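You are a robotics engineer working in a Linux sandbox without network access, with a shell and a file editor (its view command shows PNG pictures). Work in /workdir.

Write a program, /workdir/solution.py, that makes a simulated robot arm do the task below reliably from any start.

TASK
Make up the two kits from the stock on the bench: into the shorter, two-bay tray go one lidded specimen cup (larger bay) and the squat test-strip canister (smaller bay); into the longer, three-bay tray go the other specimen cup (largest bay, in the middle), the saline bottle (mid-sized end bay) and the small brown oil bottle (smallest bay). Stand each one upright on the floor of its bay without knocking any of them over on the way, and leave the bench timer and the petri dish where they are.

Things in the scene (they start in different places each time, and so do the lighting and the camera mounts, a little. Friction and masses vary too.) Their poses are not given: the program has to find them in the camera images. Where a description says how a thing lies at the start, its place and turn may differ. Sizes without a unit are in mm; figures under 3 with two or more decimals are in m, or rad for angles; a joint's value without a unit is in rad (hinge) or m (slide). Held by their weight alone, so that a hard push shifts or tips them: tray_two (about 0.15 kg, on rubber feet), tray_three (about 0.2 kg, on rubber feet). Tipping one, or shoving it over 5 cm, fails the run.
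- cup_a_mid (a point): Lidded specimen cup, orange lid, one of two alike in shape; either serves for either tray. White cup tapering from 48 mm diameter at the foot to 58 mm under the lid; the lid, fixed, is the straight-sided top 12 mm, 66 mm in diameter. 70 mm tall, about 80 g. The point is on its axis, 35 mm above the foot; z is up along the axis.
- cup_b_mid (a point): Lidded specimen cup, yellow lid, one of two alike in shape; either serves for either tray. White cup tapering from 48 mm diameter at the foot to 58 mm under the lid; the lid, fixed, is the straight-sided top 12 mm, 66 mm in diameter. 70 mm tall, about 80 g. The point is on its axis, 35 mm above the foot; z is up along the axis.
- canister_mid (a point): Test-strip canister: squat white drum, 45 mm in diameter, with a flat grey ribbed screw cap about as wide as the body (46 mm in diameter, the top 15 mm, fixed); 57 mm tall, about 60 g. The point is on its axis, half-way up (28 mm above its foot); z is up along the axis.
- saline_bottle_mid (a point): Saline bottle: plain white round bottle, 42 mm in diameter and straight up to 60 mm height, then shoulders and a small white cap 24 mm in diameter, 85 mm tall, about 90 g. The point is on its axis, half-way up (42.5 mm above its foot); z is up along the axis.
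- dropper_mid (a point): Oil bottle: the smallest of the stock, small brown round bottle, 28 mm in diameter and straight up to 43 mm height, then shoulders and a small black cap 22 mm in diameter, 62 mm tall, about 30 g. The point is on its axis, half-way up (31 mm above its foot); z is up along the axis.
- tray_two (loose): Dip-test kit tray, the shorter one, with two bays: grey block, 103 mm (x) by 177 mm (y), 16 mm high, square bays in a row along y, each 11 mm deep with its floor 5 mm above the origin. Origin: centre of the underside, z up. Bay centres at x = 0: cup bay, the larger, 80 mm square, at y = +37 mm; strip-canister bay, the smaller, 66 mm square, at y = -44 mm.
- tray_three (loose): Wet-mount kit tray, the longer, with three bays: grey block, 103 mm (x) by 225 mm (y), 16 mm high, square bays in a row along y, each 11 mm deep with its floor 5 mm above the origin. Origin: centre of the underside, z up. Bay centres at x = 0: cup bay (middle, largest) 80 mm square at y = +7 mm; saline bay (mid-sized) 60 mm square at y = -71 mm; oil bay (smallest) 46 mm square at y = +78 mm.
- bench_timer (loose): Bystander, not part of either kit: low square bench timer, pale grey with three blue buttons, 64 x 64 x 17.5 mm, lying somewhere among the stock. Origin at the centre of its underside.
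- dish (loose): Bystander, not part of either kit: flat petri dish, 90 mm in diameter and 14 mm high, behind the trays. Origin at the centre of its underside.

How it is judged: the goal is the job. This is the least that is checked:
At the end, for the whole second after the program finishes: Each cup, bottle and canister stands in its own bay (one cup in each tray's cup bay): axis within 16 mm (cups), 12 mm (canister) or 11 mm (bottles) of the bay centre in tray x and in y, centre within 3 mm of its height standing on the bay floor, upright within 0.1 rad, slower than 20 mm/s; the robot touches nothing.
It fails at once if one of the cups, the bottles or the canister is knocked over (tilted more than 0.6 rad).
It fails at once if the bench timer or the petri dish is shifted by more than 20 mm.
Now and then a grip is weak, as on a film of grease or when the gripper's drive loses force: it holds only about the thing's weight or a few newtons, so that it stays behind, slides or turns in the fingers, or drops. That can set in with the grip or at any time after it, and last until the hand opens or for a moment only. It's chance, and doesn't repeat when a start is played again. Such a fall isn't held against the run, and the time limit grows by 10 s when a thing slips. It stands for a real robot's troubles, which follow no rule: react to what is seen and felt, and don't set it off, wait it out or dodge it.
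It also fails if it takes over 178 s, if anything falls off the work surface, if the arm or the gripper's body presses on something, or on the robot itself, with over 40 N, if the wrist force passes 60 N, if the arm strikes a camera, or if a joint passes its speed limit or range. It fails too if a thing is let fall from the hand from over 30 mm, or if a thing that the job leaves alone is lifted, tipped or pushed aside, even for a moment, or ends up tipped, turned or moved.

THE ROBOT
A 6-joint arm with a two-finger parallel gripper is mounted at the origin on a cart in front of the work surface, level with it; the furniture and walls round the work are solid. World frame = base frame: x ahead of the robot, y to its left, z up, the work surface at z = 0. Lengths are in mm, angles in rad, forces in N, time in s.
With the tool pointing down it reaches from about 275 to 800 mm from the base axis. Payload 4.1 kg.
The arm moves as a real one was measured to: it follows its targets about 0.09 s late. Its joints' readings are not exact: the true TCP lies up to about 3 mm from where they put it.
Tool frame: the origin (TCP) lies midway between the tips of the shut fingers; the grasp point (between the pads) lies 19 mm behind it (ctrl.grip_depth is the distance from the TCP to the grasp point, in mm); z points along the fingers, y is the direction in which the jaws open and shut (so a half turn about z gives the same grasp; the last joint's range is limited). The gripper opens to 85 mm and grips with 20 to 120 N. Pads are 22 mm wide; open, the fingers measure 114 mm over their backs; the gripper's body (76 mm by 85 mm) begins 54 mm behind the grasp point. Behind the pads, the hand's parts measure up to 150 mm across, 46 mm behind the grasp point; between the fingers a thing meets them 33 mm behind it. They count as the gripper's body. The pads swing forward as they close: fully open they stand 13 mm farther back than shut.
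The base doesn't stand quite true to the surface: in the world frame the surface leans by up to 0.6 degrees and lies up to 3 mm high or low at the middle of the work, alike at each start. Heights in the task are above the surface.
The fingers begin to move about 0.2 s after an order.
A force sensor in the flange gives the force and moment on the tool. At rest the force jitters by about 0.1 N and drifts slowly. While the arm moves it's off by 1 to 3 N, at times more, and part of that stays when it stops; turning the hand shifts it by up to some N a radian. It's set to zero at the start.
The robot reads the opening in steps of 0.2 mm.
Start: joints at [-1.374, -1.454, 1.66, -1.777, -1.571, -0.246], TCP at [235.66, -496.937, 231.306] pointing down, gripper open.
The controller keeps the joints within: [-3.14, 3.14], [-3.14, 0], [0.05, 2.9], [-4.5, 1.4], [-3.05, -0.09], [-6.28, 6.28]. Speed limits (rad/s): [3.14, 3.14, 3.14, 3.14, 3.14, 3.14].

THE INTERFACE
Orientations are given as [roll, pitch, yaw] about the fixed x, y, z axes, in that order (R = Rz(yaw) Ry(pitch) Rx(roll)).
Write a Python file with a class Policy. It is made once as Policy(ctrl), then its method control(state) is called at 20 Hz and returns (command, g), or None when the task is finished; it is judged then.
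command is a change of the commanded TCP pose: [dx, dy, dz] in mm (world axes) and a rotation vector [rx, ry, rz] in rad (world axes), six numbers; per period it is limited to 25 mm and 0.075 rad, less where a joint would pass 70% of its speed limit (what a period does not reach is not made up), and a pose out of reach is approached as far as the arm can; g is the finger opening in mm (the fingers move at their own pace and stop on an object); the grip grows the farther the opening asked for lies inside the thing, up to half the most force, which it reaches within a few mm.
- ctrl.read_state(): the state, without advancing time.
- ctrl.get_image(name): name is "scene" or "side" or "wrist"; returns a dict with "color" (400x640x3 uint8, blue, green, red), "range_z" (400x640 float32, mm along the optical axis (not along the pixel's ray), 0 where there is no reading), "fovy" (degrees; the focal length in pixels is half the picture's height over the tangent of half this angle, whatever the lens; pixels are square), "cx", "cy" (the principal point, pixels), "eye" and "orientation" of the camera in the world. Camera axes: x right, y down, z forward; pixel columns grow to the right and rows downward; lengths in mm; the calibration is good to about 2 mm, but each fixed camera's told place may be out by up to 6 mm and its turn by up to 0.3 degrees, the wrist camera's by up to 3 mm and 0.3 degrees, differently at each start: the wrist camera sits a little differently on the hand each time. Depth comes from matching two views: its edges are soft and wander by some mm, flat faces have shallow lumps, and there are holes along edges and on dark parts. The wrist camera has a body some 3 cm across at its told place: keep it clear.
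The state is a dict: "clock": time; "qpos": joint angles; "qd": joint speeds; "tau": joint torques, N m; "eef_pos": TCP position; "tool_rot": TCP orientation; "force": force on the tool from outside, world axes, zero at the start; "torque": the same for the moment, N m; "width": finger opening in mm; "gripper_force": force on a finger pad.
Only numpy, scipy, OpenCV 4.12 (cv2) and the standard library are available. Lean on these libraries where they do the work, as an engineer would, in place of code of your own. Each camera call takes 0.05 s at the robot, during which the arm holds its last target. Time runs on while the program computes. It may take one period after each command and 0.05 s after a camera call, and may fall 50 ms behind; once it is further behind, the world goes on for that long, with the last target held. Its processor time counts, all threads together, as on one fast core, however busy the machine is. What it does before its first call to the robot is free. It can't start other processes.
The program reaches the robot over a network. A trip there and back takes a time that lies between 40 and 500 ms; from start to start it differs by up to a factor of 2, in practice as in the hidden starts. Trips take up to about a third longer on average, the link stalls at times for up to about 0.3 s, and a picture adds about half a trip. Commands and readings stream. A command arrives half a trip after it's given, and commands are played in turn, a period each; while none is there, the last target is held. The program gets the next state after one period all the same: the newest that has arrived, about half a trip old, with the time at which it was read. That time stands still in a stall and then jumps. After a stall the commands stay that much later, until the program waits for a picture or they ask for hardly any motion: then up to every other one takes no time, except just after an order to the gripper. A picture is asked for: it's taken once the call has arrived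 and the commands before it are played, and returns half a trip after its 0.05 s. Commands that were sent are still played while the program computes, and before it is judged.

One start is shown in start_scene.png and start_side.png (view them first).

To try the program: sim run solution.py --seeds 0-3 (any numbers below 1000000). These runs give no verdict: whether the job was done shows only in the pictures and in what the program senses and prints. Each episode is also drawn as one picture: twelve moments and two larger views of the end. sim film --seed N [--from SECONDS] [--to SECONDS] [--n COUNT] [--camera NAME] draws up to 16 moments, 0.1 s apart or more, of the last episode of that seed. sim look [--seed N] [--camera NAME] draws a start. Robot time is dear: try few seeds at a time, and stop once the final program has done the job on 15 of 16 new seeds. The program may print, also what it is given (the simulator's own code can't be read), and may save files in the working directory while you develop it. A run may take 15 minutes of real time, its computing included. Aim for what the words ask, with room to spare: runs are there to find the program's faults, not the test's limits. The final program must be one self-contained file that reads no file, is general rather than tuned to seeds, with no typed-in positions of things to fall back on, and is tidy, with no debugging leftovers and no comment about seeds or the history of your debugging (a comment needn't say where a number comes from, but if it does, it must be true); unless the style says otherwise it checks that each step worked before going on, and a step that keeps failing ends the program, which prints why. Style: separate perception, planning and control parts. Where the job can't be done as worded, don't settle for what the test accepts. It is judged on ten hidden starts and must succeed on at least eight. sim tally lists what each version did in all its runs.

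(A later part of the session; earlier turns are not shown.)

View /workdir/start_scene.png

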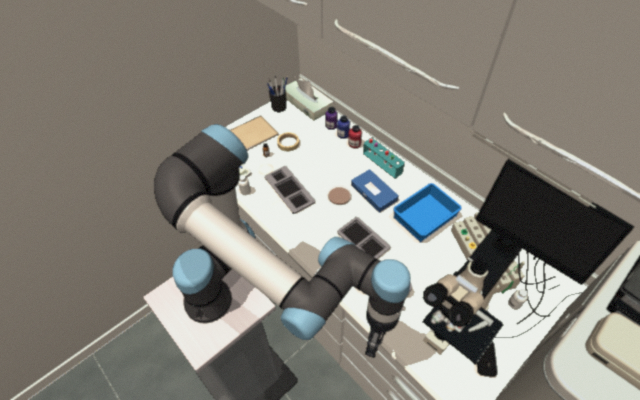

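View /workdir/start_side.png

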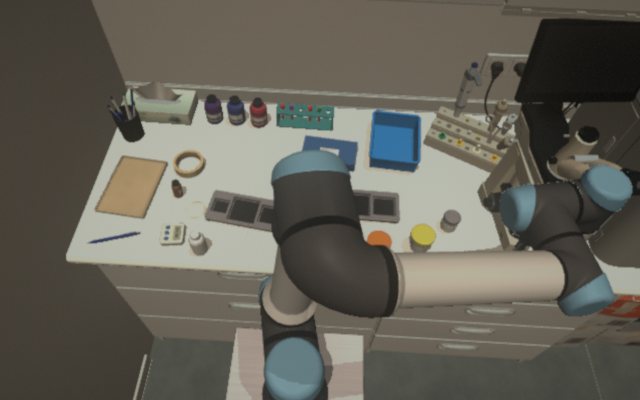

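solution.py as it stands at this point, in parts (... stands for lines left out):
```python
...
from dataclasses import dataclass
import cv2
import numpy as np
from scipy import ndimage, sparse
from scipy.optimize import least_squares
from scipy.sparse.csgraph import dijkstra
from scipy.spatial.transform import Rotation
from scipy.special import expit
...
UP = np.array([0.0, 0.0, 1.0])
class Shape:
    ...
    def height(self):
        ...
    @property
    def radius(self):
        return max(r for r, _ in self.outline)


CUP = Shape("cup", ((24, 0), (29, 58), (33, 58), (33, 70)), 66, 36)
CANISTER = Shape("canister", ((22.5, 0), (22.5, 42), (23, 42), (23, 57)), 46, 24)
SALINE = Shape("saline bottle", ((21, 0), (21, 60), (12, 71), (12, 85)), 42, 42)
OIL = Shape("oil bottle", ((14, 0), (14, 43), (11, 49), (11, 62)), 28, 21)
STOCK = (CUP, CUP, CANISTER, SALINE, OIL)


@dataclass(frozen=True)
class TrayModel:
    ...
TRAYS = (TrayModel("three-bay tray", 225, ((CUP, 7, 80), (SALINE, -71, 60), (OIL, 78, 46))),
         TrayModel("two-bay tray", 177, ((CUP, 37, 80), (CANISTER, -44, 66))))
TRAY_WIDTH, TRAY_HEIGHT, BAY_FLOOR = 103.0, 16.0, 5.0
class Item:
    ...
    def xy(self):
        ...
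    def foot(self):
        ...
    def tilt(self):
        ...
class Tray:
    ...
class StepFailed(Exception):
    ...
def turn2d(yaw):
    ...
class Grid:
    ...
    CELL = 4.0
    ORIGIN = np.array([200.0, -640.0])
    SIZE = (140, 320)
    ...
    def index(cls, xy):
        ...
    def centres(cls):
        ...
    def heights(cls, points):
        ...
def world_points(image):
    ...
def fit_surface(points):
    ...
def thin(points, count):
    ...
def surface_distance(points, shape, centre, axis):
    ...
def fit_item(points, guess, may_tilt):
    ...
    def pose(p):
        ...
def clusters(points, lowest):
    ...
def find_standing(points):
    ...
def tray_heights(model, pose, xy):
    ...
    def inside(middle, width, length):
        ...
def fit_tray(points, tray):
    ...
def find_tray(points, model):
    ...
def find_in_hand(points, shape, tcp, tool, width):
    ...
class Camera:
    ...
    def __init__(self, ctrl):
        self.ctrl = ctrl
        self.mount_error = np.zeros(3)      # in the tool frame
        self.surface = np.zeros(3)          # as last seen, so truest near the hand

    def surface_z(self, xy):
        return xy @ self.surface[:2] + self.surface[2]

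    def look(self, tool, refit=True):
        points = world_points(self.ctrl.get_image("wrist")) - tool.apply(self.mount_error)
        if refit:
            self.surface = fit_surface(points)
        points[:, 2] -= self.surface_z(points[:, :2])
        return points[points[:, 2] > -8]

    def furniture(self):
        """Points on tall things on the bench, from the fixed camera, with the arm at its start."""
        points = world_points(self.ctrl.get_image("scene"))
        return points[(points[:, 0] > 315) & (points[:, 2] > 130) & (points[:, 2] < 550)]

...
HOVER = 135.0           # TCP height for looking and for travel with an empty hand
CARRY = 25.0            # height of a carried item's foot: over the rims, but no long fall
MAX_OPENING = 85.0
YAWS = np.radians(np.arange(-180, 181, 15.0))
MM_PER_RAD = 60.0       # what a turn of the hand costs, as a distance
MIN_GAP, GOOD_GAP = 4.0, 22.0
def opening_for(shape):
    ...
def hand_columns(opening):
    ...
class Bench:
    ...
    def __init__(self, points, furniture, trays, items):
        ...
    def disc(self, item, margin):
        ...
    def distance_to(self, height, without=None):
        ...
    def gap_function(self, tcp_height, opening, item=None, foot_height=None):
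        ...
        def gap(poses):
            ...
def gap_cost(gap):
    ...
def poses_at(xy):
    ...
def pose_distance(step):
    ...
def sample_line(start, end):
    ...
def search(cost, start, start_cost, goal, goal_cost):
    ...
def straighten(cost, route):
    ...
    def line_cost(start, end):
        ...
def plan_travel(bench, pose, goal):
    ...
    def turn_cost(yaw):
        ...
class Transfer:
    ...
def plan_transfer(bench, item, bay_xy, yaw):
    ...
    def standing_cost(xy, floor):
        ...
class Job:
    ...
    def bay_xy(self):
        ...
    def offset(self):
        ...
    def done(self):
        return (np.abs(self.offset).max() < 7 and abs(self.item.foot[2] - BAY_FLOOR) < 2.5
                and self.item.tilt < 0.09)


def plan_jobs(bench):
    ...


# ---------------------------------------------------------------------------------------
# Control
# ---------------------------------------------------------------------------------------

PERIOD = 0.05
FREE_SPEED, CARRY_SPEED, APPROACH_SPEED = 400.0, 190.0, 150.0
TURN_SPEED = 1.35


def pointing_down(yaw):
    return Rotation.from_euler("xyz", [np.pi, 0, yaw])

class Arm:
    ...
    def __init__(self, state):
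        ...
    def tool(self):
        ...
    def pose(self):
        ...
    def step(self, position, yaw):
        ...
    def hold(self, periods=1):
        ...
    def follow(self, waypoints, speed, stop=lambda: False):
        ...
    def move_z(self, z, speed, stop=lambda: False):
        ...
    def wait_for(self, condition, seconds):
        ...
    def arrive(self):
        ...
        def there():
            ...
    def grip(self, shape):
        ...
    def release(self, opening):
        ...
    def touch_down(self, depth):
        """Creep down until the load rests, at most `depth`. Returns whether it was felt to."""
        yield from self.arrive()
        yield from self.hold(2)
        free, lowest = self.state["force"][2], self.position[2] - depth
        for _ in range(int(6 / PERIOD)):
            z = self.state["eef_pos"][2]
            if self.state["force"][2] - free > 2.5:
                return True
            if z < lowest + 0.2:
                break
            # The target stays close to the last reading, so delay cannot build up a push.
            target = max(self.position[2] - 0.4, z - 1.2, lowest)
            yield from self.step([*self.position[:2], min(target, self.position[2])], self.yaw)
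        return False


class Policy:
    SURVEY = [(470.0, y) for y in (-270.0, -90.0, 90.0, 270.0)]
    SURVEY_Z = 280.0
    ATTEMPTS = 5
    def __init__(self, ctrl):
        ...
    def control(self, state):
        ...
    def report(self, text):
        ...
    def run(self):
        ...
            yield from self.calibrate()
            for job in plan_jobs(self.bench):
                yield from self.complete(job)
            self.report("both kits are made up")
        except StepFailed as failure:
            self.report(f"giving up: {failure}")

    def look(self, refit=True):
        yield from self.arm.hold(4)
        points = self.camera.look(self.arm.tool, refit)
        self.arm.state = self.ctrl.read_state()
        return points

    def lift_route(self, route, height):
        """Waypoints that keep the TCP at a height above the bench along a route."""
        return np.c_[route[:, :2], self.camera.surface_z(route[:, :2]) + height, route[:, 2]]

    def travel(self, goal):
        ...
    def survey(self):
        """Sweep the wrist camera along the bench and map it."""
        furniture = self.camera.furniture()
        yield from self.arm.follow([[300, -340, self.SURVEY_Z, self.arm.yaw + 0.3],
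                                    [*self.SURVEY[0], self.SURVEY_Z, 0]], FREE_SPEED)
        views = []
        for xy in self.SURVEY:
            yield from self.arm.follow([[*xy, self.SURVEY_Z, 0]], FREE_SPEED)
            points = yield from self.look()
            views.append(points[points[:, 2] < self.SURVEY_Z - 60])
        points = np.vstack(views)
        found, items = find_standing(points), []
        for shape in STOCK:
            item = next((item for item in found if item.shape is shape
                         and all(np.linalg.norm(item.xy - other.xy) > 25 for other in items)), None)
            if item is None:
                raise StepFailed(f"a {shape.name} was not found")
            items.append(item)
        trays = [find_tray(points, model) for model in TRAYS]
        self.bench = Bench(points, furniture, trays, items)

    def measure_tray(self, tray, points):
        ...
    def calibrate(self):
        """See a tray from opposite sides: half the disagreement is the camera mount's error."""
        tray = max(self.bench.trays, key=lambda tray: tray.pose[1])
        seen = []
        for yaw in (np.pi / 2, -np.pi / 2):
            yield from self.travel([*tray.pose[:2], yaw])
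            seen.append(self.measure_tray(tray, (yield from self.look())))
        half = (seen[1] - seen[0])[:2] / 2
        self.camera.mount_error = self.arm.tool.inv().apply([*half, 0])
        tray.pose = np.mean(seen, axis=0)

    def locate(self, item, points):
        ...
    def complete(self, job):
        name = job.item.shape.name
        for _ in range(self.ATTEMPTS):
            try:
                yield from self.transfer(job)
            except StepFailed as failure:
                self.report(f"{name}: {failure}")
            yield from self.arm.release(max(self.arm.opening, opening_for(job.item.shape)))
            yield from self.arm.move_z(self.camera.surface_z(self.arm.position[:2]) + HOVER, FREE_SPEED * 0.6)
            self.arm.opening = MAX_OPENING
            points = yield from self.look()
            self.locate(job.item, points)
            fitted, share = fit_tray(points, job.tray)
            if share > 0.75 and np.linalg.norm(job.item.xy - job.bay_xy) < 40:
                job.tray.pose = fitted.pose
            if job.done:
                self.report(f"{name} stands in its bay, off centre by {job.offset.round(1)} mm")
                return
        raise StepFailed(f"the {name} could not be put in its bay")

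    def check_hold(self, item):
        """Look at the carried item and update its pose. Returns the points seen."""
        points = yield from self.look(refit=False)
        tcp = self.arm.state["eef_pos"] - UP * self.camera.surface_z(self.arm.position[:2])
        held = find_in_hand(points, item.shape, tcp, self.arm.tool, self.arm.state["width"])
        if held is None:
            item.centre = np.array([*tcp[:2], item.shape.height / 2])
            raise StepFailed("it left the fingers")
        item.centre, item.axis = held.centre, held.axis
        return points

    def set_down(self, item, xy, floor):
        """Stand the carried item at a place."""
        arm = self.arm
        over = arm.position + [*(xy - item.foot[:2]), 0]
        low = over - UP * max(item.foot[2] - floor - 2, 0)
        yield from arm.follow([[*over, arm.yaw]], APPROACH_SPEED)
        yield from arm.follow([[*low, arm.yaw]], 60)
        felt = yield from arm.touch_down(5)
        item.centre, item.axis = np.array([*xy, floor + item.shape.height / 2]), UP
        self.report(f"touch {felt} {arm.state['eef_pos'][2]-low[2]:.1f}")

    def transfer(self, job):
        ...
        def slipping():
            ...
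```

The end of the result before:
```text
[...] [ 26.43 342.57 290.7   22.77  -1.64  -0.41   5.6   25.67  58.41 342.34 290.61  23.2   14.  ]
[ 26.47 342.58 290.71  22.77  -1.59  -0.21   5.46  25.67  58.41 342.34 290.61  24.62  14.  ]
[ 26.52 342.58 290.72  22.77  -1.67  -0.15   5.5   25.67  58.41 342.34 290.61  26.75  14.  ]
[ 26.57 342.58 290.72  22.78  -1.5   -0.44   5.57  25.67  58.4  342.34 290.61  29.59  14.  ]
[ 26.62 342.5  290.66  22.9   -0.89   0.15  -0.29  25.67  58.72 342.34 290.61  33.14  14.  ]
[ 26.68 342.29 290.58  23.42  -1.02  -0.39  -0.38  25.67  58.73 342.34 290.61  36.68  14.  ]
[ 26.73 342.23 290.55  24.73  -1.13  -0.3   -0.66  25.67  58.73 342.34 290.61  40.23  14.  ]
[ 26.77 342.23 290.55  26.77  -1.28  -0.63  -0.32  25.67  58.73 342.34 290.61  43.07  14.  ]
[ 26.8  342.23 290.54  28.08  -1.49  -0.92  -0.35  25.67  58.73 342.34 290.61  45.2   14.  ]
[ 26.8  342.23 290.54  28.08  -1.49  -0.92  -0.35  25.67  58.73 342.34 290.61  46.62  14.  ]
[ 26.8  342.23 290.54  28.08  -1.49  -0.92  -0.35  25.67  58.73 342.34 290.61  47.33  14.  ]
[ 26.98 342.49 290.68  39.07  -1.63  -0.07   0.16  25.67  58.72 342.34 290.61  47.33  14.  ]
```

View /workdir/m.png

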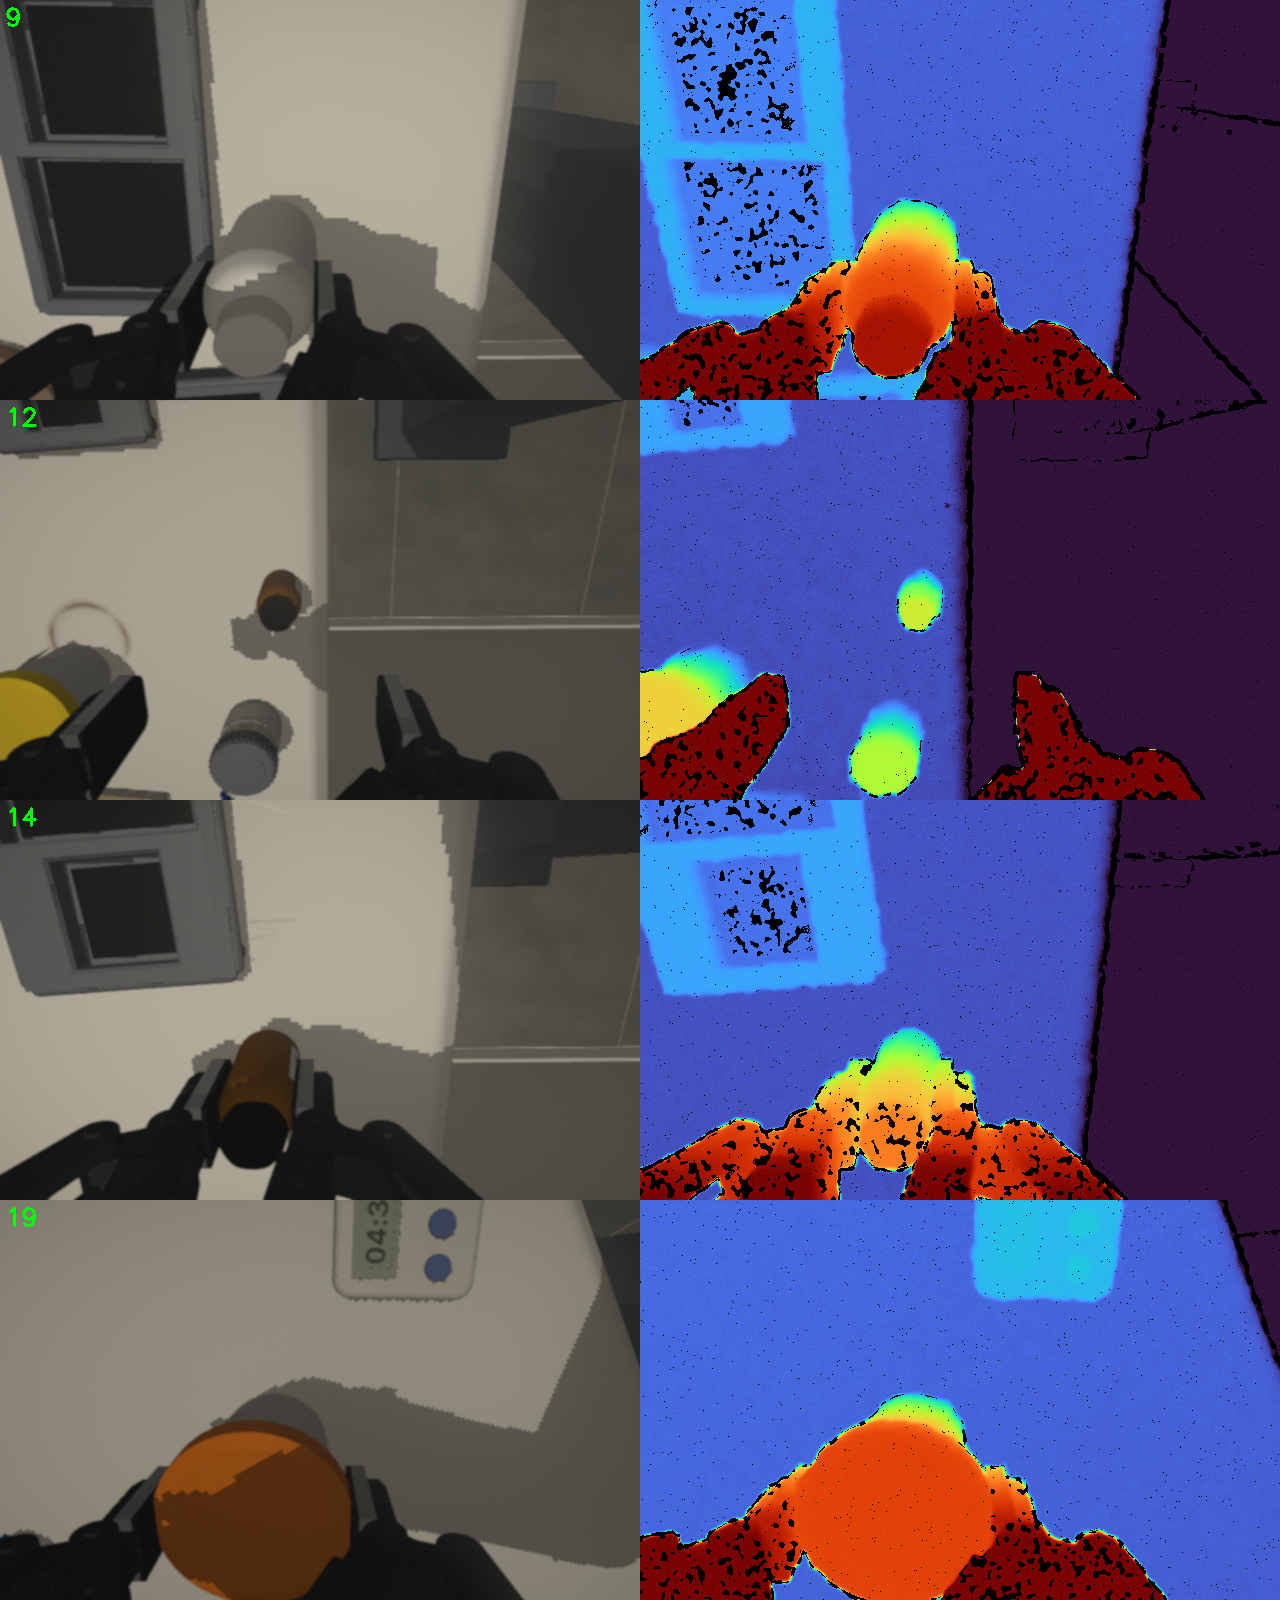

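```bash
cd /workdir; cat > t2.py <<'E'
from solution import *
import pickle
d=pickle.load(open('d/r92738.pkl','rb'))
out=[]
for i,sh,xy in((7,SALINE,(399,-261)),(12,OIL,(343,289)),(17,CUP,(481,-408)),(27,CANISTER,(369,405)),(9,SALINE,(440,-126)),(14,OIL,(408,224))):
    P=world_points(d['ims'][i]);pl=fit_surface(P);P[:,2]-=P[:,:2]@pl[:2]+pl[2]
    P=P[(np.linalg.norm(P[:,:2]-xy,axis=1)<sh.radius+9)&(P[:,2]>5)]
    z0=0
    if i in(9,14):
        z0=25;P=P[abs(P[:,0]-xy[0])<sh.radius-4]
    it,s=fit_item(P[P[:,2]>22],Item(sh,np.array([*xy,z0+sh.height/2]),UP),False)
    I=np.full((600,260,3),255,np.uint8)
    r=np.linalg.norm(P[:,:2]-it.xy,axis=1)
    for a,b in zip(r,P[:,2]-it.foot[2]): cv2.circle(I,(int(a*6),int(580-b*6)),0,(0,0,0))
    cv2.polylines(I,[np.array([(a*6,580-b*6) for a,b in [*sh.outline,(0,sh.height)]],int)],False,(0,0,255))
    out.append(I)
cv2.imwrite('m.png',np.hstack(out))
E
python3 t2.py
```

View /workdir/m.png

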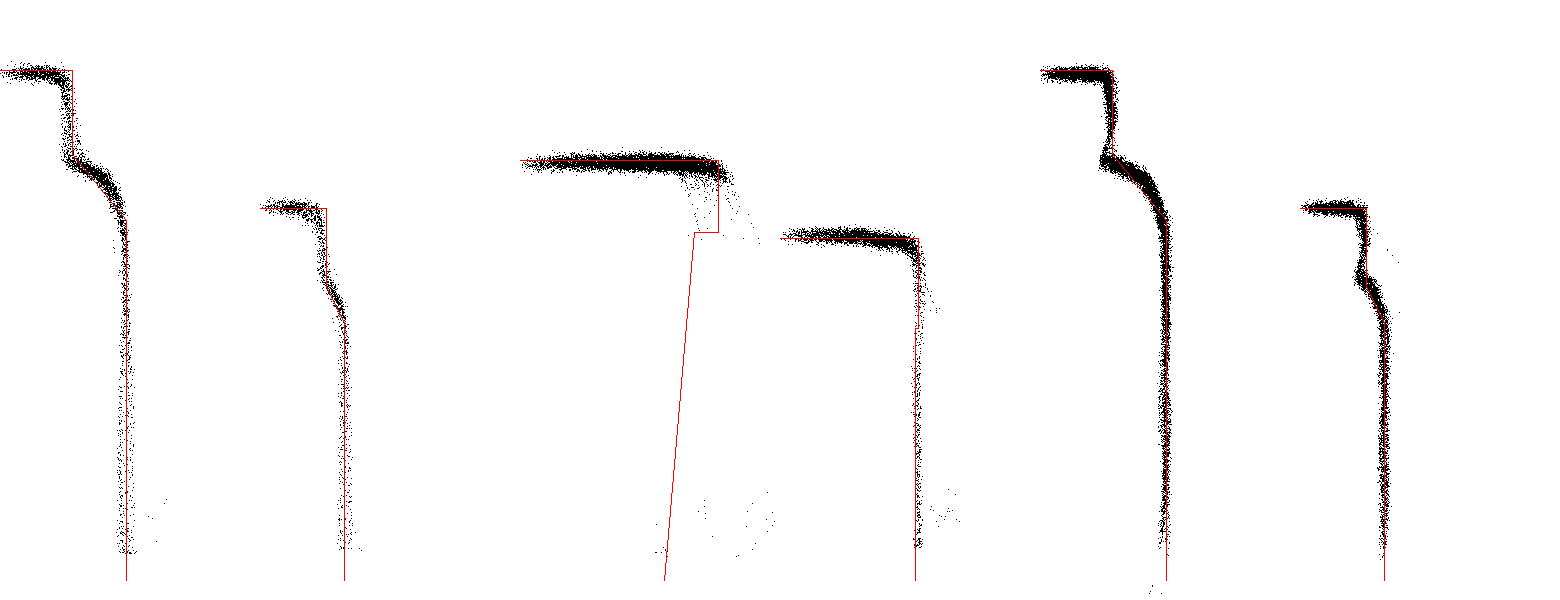

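```bash
cd /workdir; python3 - <<'E'
s=open('solution.py').read()
def rep(a,b):
    global s
    assert s.count(a)==1,a
    s=s.replace(a,b)
rep("(21, 60), (12, 71)","(21, 60), (18, 66), (12, 70)")
rep('''        self.surface = np.zeros(3)          # as last seen, so truest near the hand
''','''        self.surface = np.zeros(3)          # its level is as last seen, so truest near the hand
''')
rep('''    def look(self, tool, refit=True):
        points = world_points(self.ctrl.get_image("wrist")) - tool.apply(self.mount_error)
        if refit:
            self.surface = fit_surface(points)
        points[:, 2] -= self.surface_z(points[:, :2])
        return points[points[:, 2] > -8]
''','''    def capture(self, tool):
        return world_points(self.ctrl.get_image("wrist")) - tool.apply(self.mount_error)

    def level(self, points):
        """Turn z into height, after correcting the surface's level by the bench in view."""
        heights = points[:, 2] - self.surface_z(points[:, :2])
        on_bench = heights[np.abs(heights) < 3.5]
        shift = 0.0
        if len(on_bench) > 5000:
            shift = np.median(on_bench[on_bench < np.percentile(on_bench, 25) + 2])
        self.surface[2] += shift
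        return np.c_[points[:, :2], heights - shift][heights > -8]
''')
rep('''    def look(self, refit=True):
        yield from self.arm.hold(4)
        points = self.camera.look(self.arm.tool, refit)
        self.arm.state = self.ctrl.read_state()
        return points
''','''    def capture(self):
        yield from self.arm.hold(4)
        points = self.camera.capture(self.arm.tool)
        self.arm.state = self.ctrl.read_state()
        return points

    def look(self):
        return self.camera.level((yield from self.capture()))
''')
rep('''            points = yield from self.look()
            views.append(points[points[:, 2] < self.SURVEY_Z - 60])
        points = np.vstack(views)
''','''            points = yield from self.capture()
            views.append(points[points[:, 2] < self.SURVEY_Z - 60])
        self.camera.surface = fit_surface(np.vstack(views))
        points = np.vstack([self.camera.level(view) for view in views])
''')
rep("self.look(refit=False)","self.look()")
rep("floor - 2, 0)","floor - 2.5, 0)")
rep("max(self.position[2] - 0.4, z - 1.2, lowest)","max(self.position[2] - 0.2, z - 0.6, lowest)")
rep("- free > 2.5","- free > 2")
rep("self.item.tilt < 0.09","self.item.tilt < 0.15")
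rep("400.0, 190.0, 150.0","400.0, 150.0, 150.0")
open('solution.py','w').write(s)
E
cat solution.py devtail.py > dev.py; sim run dev.py --seeds 2-5
```

```text
seed 2: ran (69.34 s, 2.94 s of it while the program computed)
  peaks (forces smoothed over 0.04 s; joint_speed as a share of its limit): {'wrist_N': 15.43, 'joint_speed': 0.46}
  printed:
    [   5.7 s] trays [array([ 529.15, -103.8 ,    6.15]), array([435.75, 156.34,   6.16])] items [('cup', array([436.82, 298.08])), ('cup', array([ 418.23, -375.98])), ('can', array([ 401.08, -242.5 ])), ('sal', array([ 531.91, -339.78])), ('oil', array([528.28, 372.53]))]
    [  12.9 s] mount [-2.29  1.22  0.  ]
    [  14.8 s]   #7 located canister foot [ 400.73 -241.84   -0.62] tilt 0.010
    [  17.5 s]   #8 held foot [ 401.01 -242.55   24.39] rel [ 0.7  -0.57 30.08] tilt 0.003 w 44.0 f 61 yaw -1.57
    [  20.0 s]   #9 held foot [425.95  26.81  23.99] rel [ 0.94 -0.15 28.01] tilt 0.004 w 44.0 f 61 yaw -1.57
    [  21.2 s]   #10 held foot [434.28 113.06  24.05] rel [ 0.8  -0.56 27.37] tilt 0.006 w 44.0 f 61 yaw -1.57
    [  23.5 s] touch True -2.9
    [  25.0 s]   #11 located canister foot [433.44 114.11   4.81] tilt 0.008
    [  25.0 s] canister stands in its bay, off centre by [-0.2 -0.2] mm
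    [  26.2 s]   #12 located cup foot [439.08 302.15   0.41] tilt 0.029
    [  28.9 s]   #13 held foot [438.54 301.16  24.12] rel [ 0.46  1.35 38.29] tilt 0.023 w 62.7 f 66 yaw -1.57
    [  29.6 s]   #14 held foot [435.8  291.74  23.78] rel [ 0.39  1.29 38.43] tilt 0.025 w 62.7 f 66 yaw -1.57
    [  31.1 s]   #15 held foot [442.03 193.82  23.93] rel [ 0.65  0.72 39.01] tilt 0.026 w 62.7 f 66 yaw -1.57
    [  33.0 s] touch True -1.9
    [  34.5 s]   #16 located cup foot [443.57 195.3    5.73] tilt 0.026
    [  34.5 s] cup stands in its bay, off centre by [1.2 0.3] mm
    [  35.7 s]   #17 located oil bottle foot [531.62 372.28  -0.22] tilt 0.059
    [  38.5 s]   #18 held foot [532.95 373.04  24.68] rel [ 1.02 -1.73 22.25] tilt 0.052 w 25.7 f 59 yaw -1.57
    [  41.4 s]   #19 held foot [538.85  41.03  24.87] rel [ 0.97 -1.54 24.32] tilt 0.044 w 25.7 f 59 yaw -1.57
    [  42.5 s]   #20 held foot [540.93 -27.45  24.53] rel [ 0.97 -1.74 24.88] tilt 0.053 w 25.7 f 59 yaw -1.57
    [  44.8 s] touch True -2.5
    [  46.4 s]   #21 located oil bottle foot [536.58 -27.26   5.06] tilt 0.060
    [  46.4 s] oil bottle stands in its bay, off centre by [-4.5 -0.7] mm
    [  47.9 s]   #22 located saline bottle foot [ 532.37 -340.17   -0.23] tilt 0.018
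    [  50.5 s]   #23 held foot [ 534.43 -340.49   24.44] rel [ 0.7  -1.42 48.46] tilt 0.023 w 39.3 f 60 yaw -1.57
    [  51.8 s]   #24 held foot [ 528.27 -256.63   24.29] rel [ 0.24 -1.23 47.79] tilt 0.018 w 39.3 f 60 yaw -1.57
    [  53.0 s]   #25 held foot [ 523.65 -173.38   24.38] rel [ 0.37 -1.39 47.08] tilt 0.020 w 39.3 f 60 yaw -1.57
    [  54.9 s] touch True -2.3
    [  56.5 s]   #26 located saline bottle foot [ 520.33 -173.54    5.22] tilt 0.019
    [  56.5 s] saline bottle stands in its bay, off centre by [-0.8  0.1] mm
    [  57.9 s]   #27 located cup foot [ 418.11 -373.87    0.29] tilt 0.015
    [  60.5 s]   #28 held foot [ 417.68 -375.17   24.02] rel [ 0.82  0.29 43.33] tilt 0.011 w 62.2 f 65 yaw -1.57
    [  63.0 s]   #29 held foot [ 429.43 -123.37   23.77] rel [ 1.59 -2.51 41.48] tilt 0.016 w 62.2 f 65 yaw -1.57
    [  64.4 s]   #30 held foot [532.2  -96.74  23.88] rel [ 1.   -0.53 41.08] tilt 0.009 w 62.2 f 65 yaw -1.57
    [  66.4 s] touch True -2.3
    [  67.9 s]   #31 located cup foot [534.13 -95.43   5.35] tilt 0.019
    [  67.9 s] cup stands in its bay, off centre by [2.2 0.2] mm
    [  67.9 s] both kits are made up
    saved 13550
seed 3: ran (74.61 s, 2.87 s of it while the program computed)
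  peaks (forces smoothed over 0.04 s; joint_speed as a share of its limit): {'wrist_N': 13.24, 'joint_speed': 0.46}
  printed:
    [   6.1 s] trays [array([443.27, 167.8 ,   6.19]), array([ 504.78, -120.32,    0.03])] items [('cup', array([ 411.5 , -266.33])), ('cup', array([471.07, 402.33])), ('can', array([ 468.95, -332.68])), ('sal', array([346.82, 283.7 ])), ('oil', array([ 379.35, -335.62]))]
    [  13.5 s] mount [-0.08  0.26  0.  ]
    [  14.8 s]   #7 located saline bottle foot [347.45 283.75   0.13] tilt 0.021
    [  17.7 s]   #8 held foot [347.84 282.96  24.5 ] rel [ 1.54  0.03 45.29] tilt 0.029 w 39.1 f 60 yaw -1.57
    [  18.6 s]   #9 held foot [359.52 255.07  24.36] rel [ 1.88  0.22 45.32] tilt 0.033 w 39.1 f 60 yaw -1.57
    [  20.6 s]   #10 held foot [437.45  94.99  24.08] rel [ 1.71  0.23 46.28] tilt 0.028 w 39.1 f 60 yaw -1.57
    [  22.8 s] touch True -2.0
    [  24.4 s]   #11 located saline bottle foot [438.72  97.83   5.58] tilt 0.020
    [  24.4 s] saline bottle stands in its bay, off centre by [0.7 1.6] mm
    [  26.2 s]   #12 located cup foot [ 410.88 -264.12    0.25] tilt 0.018
    [  29.1 s]   #13 held foot [ 410.84 -265.88   24.27] rel [ 1.37 -0.46 43.11] tilt 0.018 w 62.7 f 65 yaw -1.57
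    [  29.9 s]   #14 held foot [ 422.56 -243.72   24.26] rel [ 1.3   0.94 42.93] tilt 0.018 w 62.7 f 65 yaw -1.57
    [  31.9 s]   #15 held foot [503.53 -84.88  24.77] rel [ 1.55  0.09 41.26] tilt 0.016 w 62.7 f 65 yaw -1.57
    [  34.0 s] touch True -1.7
    [  35.6 s]   #16 located cup foot [506.55 -82.63   5.89] tilt 0.019
    [  35.6 s] cup stands in its bay, off centre by [ 2.2 -0.2] mm
    [  37.3 s]   #17 located canister foot [ 468.36 -333.16   -0.53] tilt 0.012
    [  40.2 s]   #18 held foot [ 467.34 -333.46   24.73] rel [ 0.8   0.36 30.87] tilt 0.002 w 44.0 f 61 yaw -2.09
    [  41.5 s]   #19 held foot [ 487.1  -248.75   24.87] rel [ 0.65  0.44 30.12] tilt 0.004 w 44.0 f 61 yaw -1.96
    [  42.8 s]   #20 held foot [ 506.26 -164.82   24.81] rel [ 0.88  0.09 29.4 ] tilt 0.010 w 44.0 f 61 yaw -1.83
    [  45.2 s] touch True -2.5
    [  47.0 s]   #21 located canister foot [ 507.13 -163.21    4.96] tilt 0.013
    [  47.0 s] canister stands in its bay, off centre by [0.6 1. ] mm
    [  48.4 s]   #22 located oil bottle foot [ 376.41 -335.12   -0.21] tilt 0.047
    [  51.3 s]   #23 held foot [ 376.39 -336.71   24.73] rel [ 2.05  0.98 28.39] tilt 0.049 w 25.7 f 59 yaw -1.83
    [  55.7 s]   #24 held foot [518.59 141.03  25.95] rel [ 1.85  1.45 24.17] tilt 0.052 w 25.7 f 59 yaw -1.83
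    [  57.3 s]   #25 held foot [449.01 243.95  24.95] rel [ 1.91  1.86 23.62] tilt 0.059 w 25.7 f 59 yaw -1.83
    [  59.5 s] touch True -1.9
    [  61.3 s]   #26 located oil bottle foot [453.17 245.85   5.28] tilt 0.034
    [  61.3 s] oil bottle stands in its bay, off centre by [2.1 1.4] mm
    [  62.5 s]   #27 located cup foot [474.66 403.59   0.47] tilt 0.020
    [  65.3 s]   #28 held foot [473.41 403.18  24.28] rel [ 0.2   1.57 38.09] tilt 0.019 w 62.6 f 65 yaw -1.83
    [  68.0 s]   #29 held foot [538.1  186.05  24.09] rel [ 0.42  1.89 39.28] tilt 0.017 w 62.6 f 65 yaw -1.83
    [  69.3 s]   #30 held foot [444.56 174.05  24.28] rel [ 0.51  0.82 39.63] tilt 0.021 w 62.6 f 65 yaw -1.83
    [  71.4 s] touch True -1.6
    [  73.2 s]   #31 located cup foot [447.18 175.27   5.71] tilt 0.013
    [  73.2 s] cup stands in its bay, off centre by [2.3 0.8] mm
    [  73.2 s] both kits are made up
    saved 03980
seed 4: ran (78.46 s, 2.72 s of it while the program computed)
  peaks (forces smoothed over 0.04 s; joint_speed as a share of its limit): {'wrist_N': 13.72, 'joint_speed': 0.45}
  printed:
    [   6.1 s] trays [array([533.92, -94.52,   6.19]), array([533.58, 179.51,   6.16])] items [('cup', array([ 383.58, -331.  ])), ('cup', array([ 377.18, -191.33])), ('can', array([545.33, 395.4 ])), ('sal', array([426.04, 221.27])), ('oil', array([452.43, 378.  ]))]
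    [  13.3 s] mount [0.04 0.46 0.  ]
    [  14.4 s]   #7 located saline bottle foot [424.91 221.49  -0.06] tilt 0.032
    [  17.2 s]   #8 held foot [424.6  221.73  24.44] rel [ 0.4   1.46 42.93] tilt 0.024 w 39.4 f 60 yaw -1.57
    [  20.2 s]   #9 held foot [ 439.18 -128.27   23.48] rel [ 0.37  1.54 45.45] tilt 0.021 w 39.4 f 60 yaw -1.57
    [  21.5 s]   #10 held foot [ 526.25 -165.52   23.94] rel [ 0.31  1.19 45.39] tilt 0.018 w 39.4 f 60 yaw -1.57
    [  23.8 s] touch True -2.3
    [  25.5 s]   #11 located saline bottle foot [ 528.07 -164.43    5.51] tilt 0.013
    [  25.5 s] saline bottle stands in its bay, off centre by [1.8 1.3] mm
    [  26.7 s]   #12 located cup foot [ 376.23 -192.51    0.16] tilt 0.017
    [  29.4 s]   #13 held foot [ 375.47 -193.62   24.08] rel [ 1.74  0.84 40.3 ] tilt 0.020 w 62.9 f 66 yaw -1.57
    [  32.6 s]   #14 held foot [428.64 158.    24.43] rel [ 1.42  1.75 37.47] tilt 0.017 w 62.9 f 66 yaw -1.57
    [  34.3 s]   #15 held foot [536.07 213.96  23.77] rel [ 1.67  2.24 36.8 ] tilt 0.019 w 62.9 f 66 yaw -1.57
    [  36.5 s] touch True -1.9
    [  38.1 s]   #16 located cup foot [538.63 216.9    5.56] tilt 0.010
    [  38.1 s] cup stands in its bay, off centre by [-0.4  1.5] mm
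    [  39.6 s]   #17 located oil bottle foot [453.44 379.45  -0.3 ] tilt 0.020
    [  42.6 s]   #18 held foot [454.64 379.56  24.81] rel [-0.63 -0.41 20.43] tilt 0.019 w 25.8 f 59 yaw -2.09
    [  45.6 s]   #19 held foot [478.82  48.67  24.4 ] rel [-0.22  0.14 22.32] tilt 0.008 w 25.8 f 59 yaw -2.09
    [  46.9 s]   #20 held foot [539.98 -16.77  24.26] rel [-0.65 -0.19 22.72] tilt 0.019 w 25.8 f 59 yaw -2.09
    [  49.4 s] touch True -2.3
    [  51.1 s]   #21 located oil bottle foot [540.04 -17.12   5.35] tilt 0.018
    [  51.1 s] oil bottle stands in its bay, off centre by [-1.4 -0.1] mm
    [  53.1 s]   #22 located canister foot [547.02 395.12  -0.7 ] tilt 0.010
    [  56.0 s]   #23 held foot [545.87 395.18  24.55] rel [ 0.81  0.38 23.3 ] tilt 0.006 w 44.2 f 61 yaw -2.62
    [  58.7 s]   #24 held foot [436.62 143.34  24.25] rel [ 0.36  0.58 25.04] tilt 0.006 w 44.2 f 61 yaw -2.09
    [  60.0 s]   #25 held foot [528.3  134.63  24.21] rel [ 0.96  0.46 24.85] tilt 0.006 w 44.2 f 61 yaw -2.09
    [  62.6 s] touch True -2.9
    [  64.3 s]   #26 located canister foot [530.44 135.82   4.68] tilt 0.009
    [  64.3 s] canister stands in its bay, off centre by [1.3 0.6] mm
    [  66.3 s]   #27 located cup foot [ 382.06 -330.1    -0.15] tilt 0.021
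    [  69.1 s]   #28 held foot [ 382.08 -331.37   24.17] rel [ 0.5  -1.11 41.45] tilt 0.016 w 62.7 f 65 yaw -2.09
    [  71.5 s]   #29 held foot [ 433.89 -112.16   24.41] rel [ 1.32 -1.37 39.36] tilt 0.015 w 62.7 f 65 yaw -2.09
    [  73.0 s]   #30 held foot [537.47 -92.17  23.8 ] rel [ 2.23 -4.27 38.92] tilt 0.024 w 62.7 f 65 yaw -2.09
    [  75.4 s] touch True -2.0
    [  77.0 s]   #31 located cup foot [530.02 -86.76   5.57] tilt 0.025
    [  77.0 s] cup stands in its bay, off centre by [-5.1  0.4] mm
    [  77.0 s] both kits are made up
    saved 97447
seed 5: ran (80.25 s, 3.02 s of it while the program computed)
  peaks (forces smoothed over 0.04 s; joint_speed as a share of its limit): {'wrist_N': 14.54, 'joint_speed': 0.48}
  printed:
    [   6.4 s] trays [array([439.35, -91.89,   0.14]), array([465.59, 165.96,   0.13])] items [('cup', array([494.42, 352.67])), ('cup', array([ 509.66, -430.41])), ('can', array([351.83, 241.76])), ('sal', array([369.59, 383.16])), ('oil', array([ 369.3 , -385.08]))]
    [  13.9 s] mount [1.86 1.28 0.  ]
    [  15.1 s]   #7 located canister foot [350.07 244.46  -0.51] tilt 0.007
    [  18.0 s]   #8 held foot [350.37 243.82  24.67] rel [ 0.57 -0.14 24.73] tilt 0.003 w 44.2 f 61 yaw -1.57
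    [  18.9 s]   #9 held foot [366.6  226.44  24.43] rel [ 0.56  0.01 24.87] tilt 0.005 w 44.2 f 61 yaw -1.57
    [  20.6 s]   #10 held foot [470.29 123.19  24.49] rel [ 0.49  0.12 25.35] tilt 0.006 w 44.2 f 61 yaw -1.57
    [  23.3 s] touch True -2.7
    [  25.1 s]   #11 located canister foot [469.42 124.1    4.82] tilt 0.008
    [  25.1 s] canister stands in its bay, off centre by [-0.5  0.6] mm
    [  26.5 s]   #12 located cup foot [493.29 355.88   0.41] tilt 0.019
    [  29.4 s]   #13 held foot [493.   354.49  24.22] rel [ 1.3   0.87 35.97] tilt 0.015 w 63.1 f 66 yaw -1.57
    [  30.5 s]   #14 held foot [482.33 304.64  24.28] rel [ 1.39  0.88 36.24] tilt 0.018 w 63.1 f 66 yaw -1.57
    [  31.9 s]   #15 held foot [457.89 202.83  24.25] rel [ 1.24  1.01 37.01] tilt 0.014 w 63.1 f 66 yaw -1.57
    [  34.1 s] touch True -1.9
    [  35.8 s]   #16 located cup foot [460.5  204.37   5.7 ] tilt 0.024
    [  35.8 s] cup stands in its bay, off centre by [ 2.2 -0.2] mm
    [  37.6 s]   #17 located saline bottle foot [366.46 384.28   0.3 ] tilt 0.034
    [  40.5 s]   #18 held foot [367.17 384.75  24.45] rel [-0.27  0.5  41.95] tilt 0.017 w 39.1 f 60 yaw -0.79
    [  45.1 s]   #19 held foot [524.82 -96.96  24.56] rel [-0.41  0.58 44.82] tilt 0.018 w 39.1 f 60 yaw -0.79
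    [  46.5 s]   #20 held foot [ 448.74 -162.48   24.29] rel [-0.13  0.54 45.46] tilt 0.017 w 39.1 f 60 yaw -0.79
    [  48.7 s] touch True -2.0
    [  50.4 s]   #21 located saline bottle foot [ 448.69 -162.65    5.58] tilt 0.025
    [  50.4 s] saline bottle stands in its bay, off centre by [ 2.2 -2.1] mm
    [  52.0 s]   #22 located oil bottle foot [ 366.25 -386.11   -0.09] tilt 0.059
    [  55.0 s]   #23 held foot [ 367.22 -385.55   24.73] rel [ 1.83 -0.1  26.17] tilt 0.049 w 26.0 f 59 yaw -0.79
    [  59.0 s]   #24 held foot [512.22 -25.15  25.33] rel [ 1.65 -0.97 22.91] tilt 0.047 w 26.0 f 59 yaw -0.79
    [  60.3 s]   #25 held foot [427.59 -13.91  24.74] rel [ 1.56 -0.26 23.02] tilt 0.043 w 26.0 f 59 yaw -0.79
    [  62.7 s] touch True -2.1
    [  64.5 s]   #26 located oil bottle foot [427.53 -12.42   5.43] tilt 0.068
    [  64.5 s] oil bottle stands in its bay, off centre by [-1.6  1.2] mm
    [  67.4 s]   #27 located cup foot [ 503.76 -429.75    0.37] tilt 0.023
    [  70.4 s]   #28 held foot [ 504.35 -429.4    24.21] rel [ 0.23  1.29 41.69] tilt 0.019 w 63.1 f 66 yaw 1.31
    [  73.5 s]   #29 held foot [537.55 -90.9   24.71] rel [ 0.3   1.54 38.82] tilt 0.020 w 63.1 f 66 yaw 1.31
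    [  75.0 s]   #30 held foot [437.56 -82.55  24.19] rel [ 0.81  0.41 39.07] tilt 0.021 w 63.1 f 66 yaw 1.31
    [  77.1 s] touch True -1.8
    [  78.8 s]   #31 located cup foot [440.94 -81.81   5.82] tilt 0.019
    [  78.8 s] cup stands in its bay, off centre by [4.3 1.8] mm
    [  78.8 s] both kits are made up
    saved 02012
seed 2 drawn, picture: /workdir/pics/film_8_2.png
seed 3 drawn, picture: /workdir/pics/film_8_3.png
seed 4 drawn, picture: /workdir/pics/film_8_4.png
seed 5 drawn, picture: /workdir/pics/film_8_5.png
4 run
```

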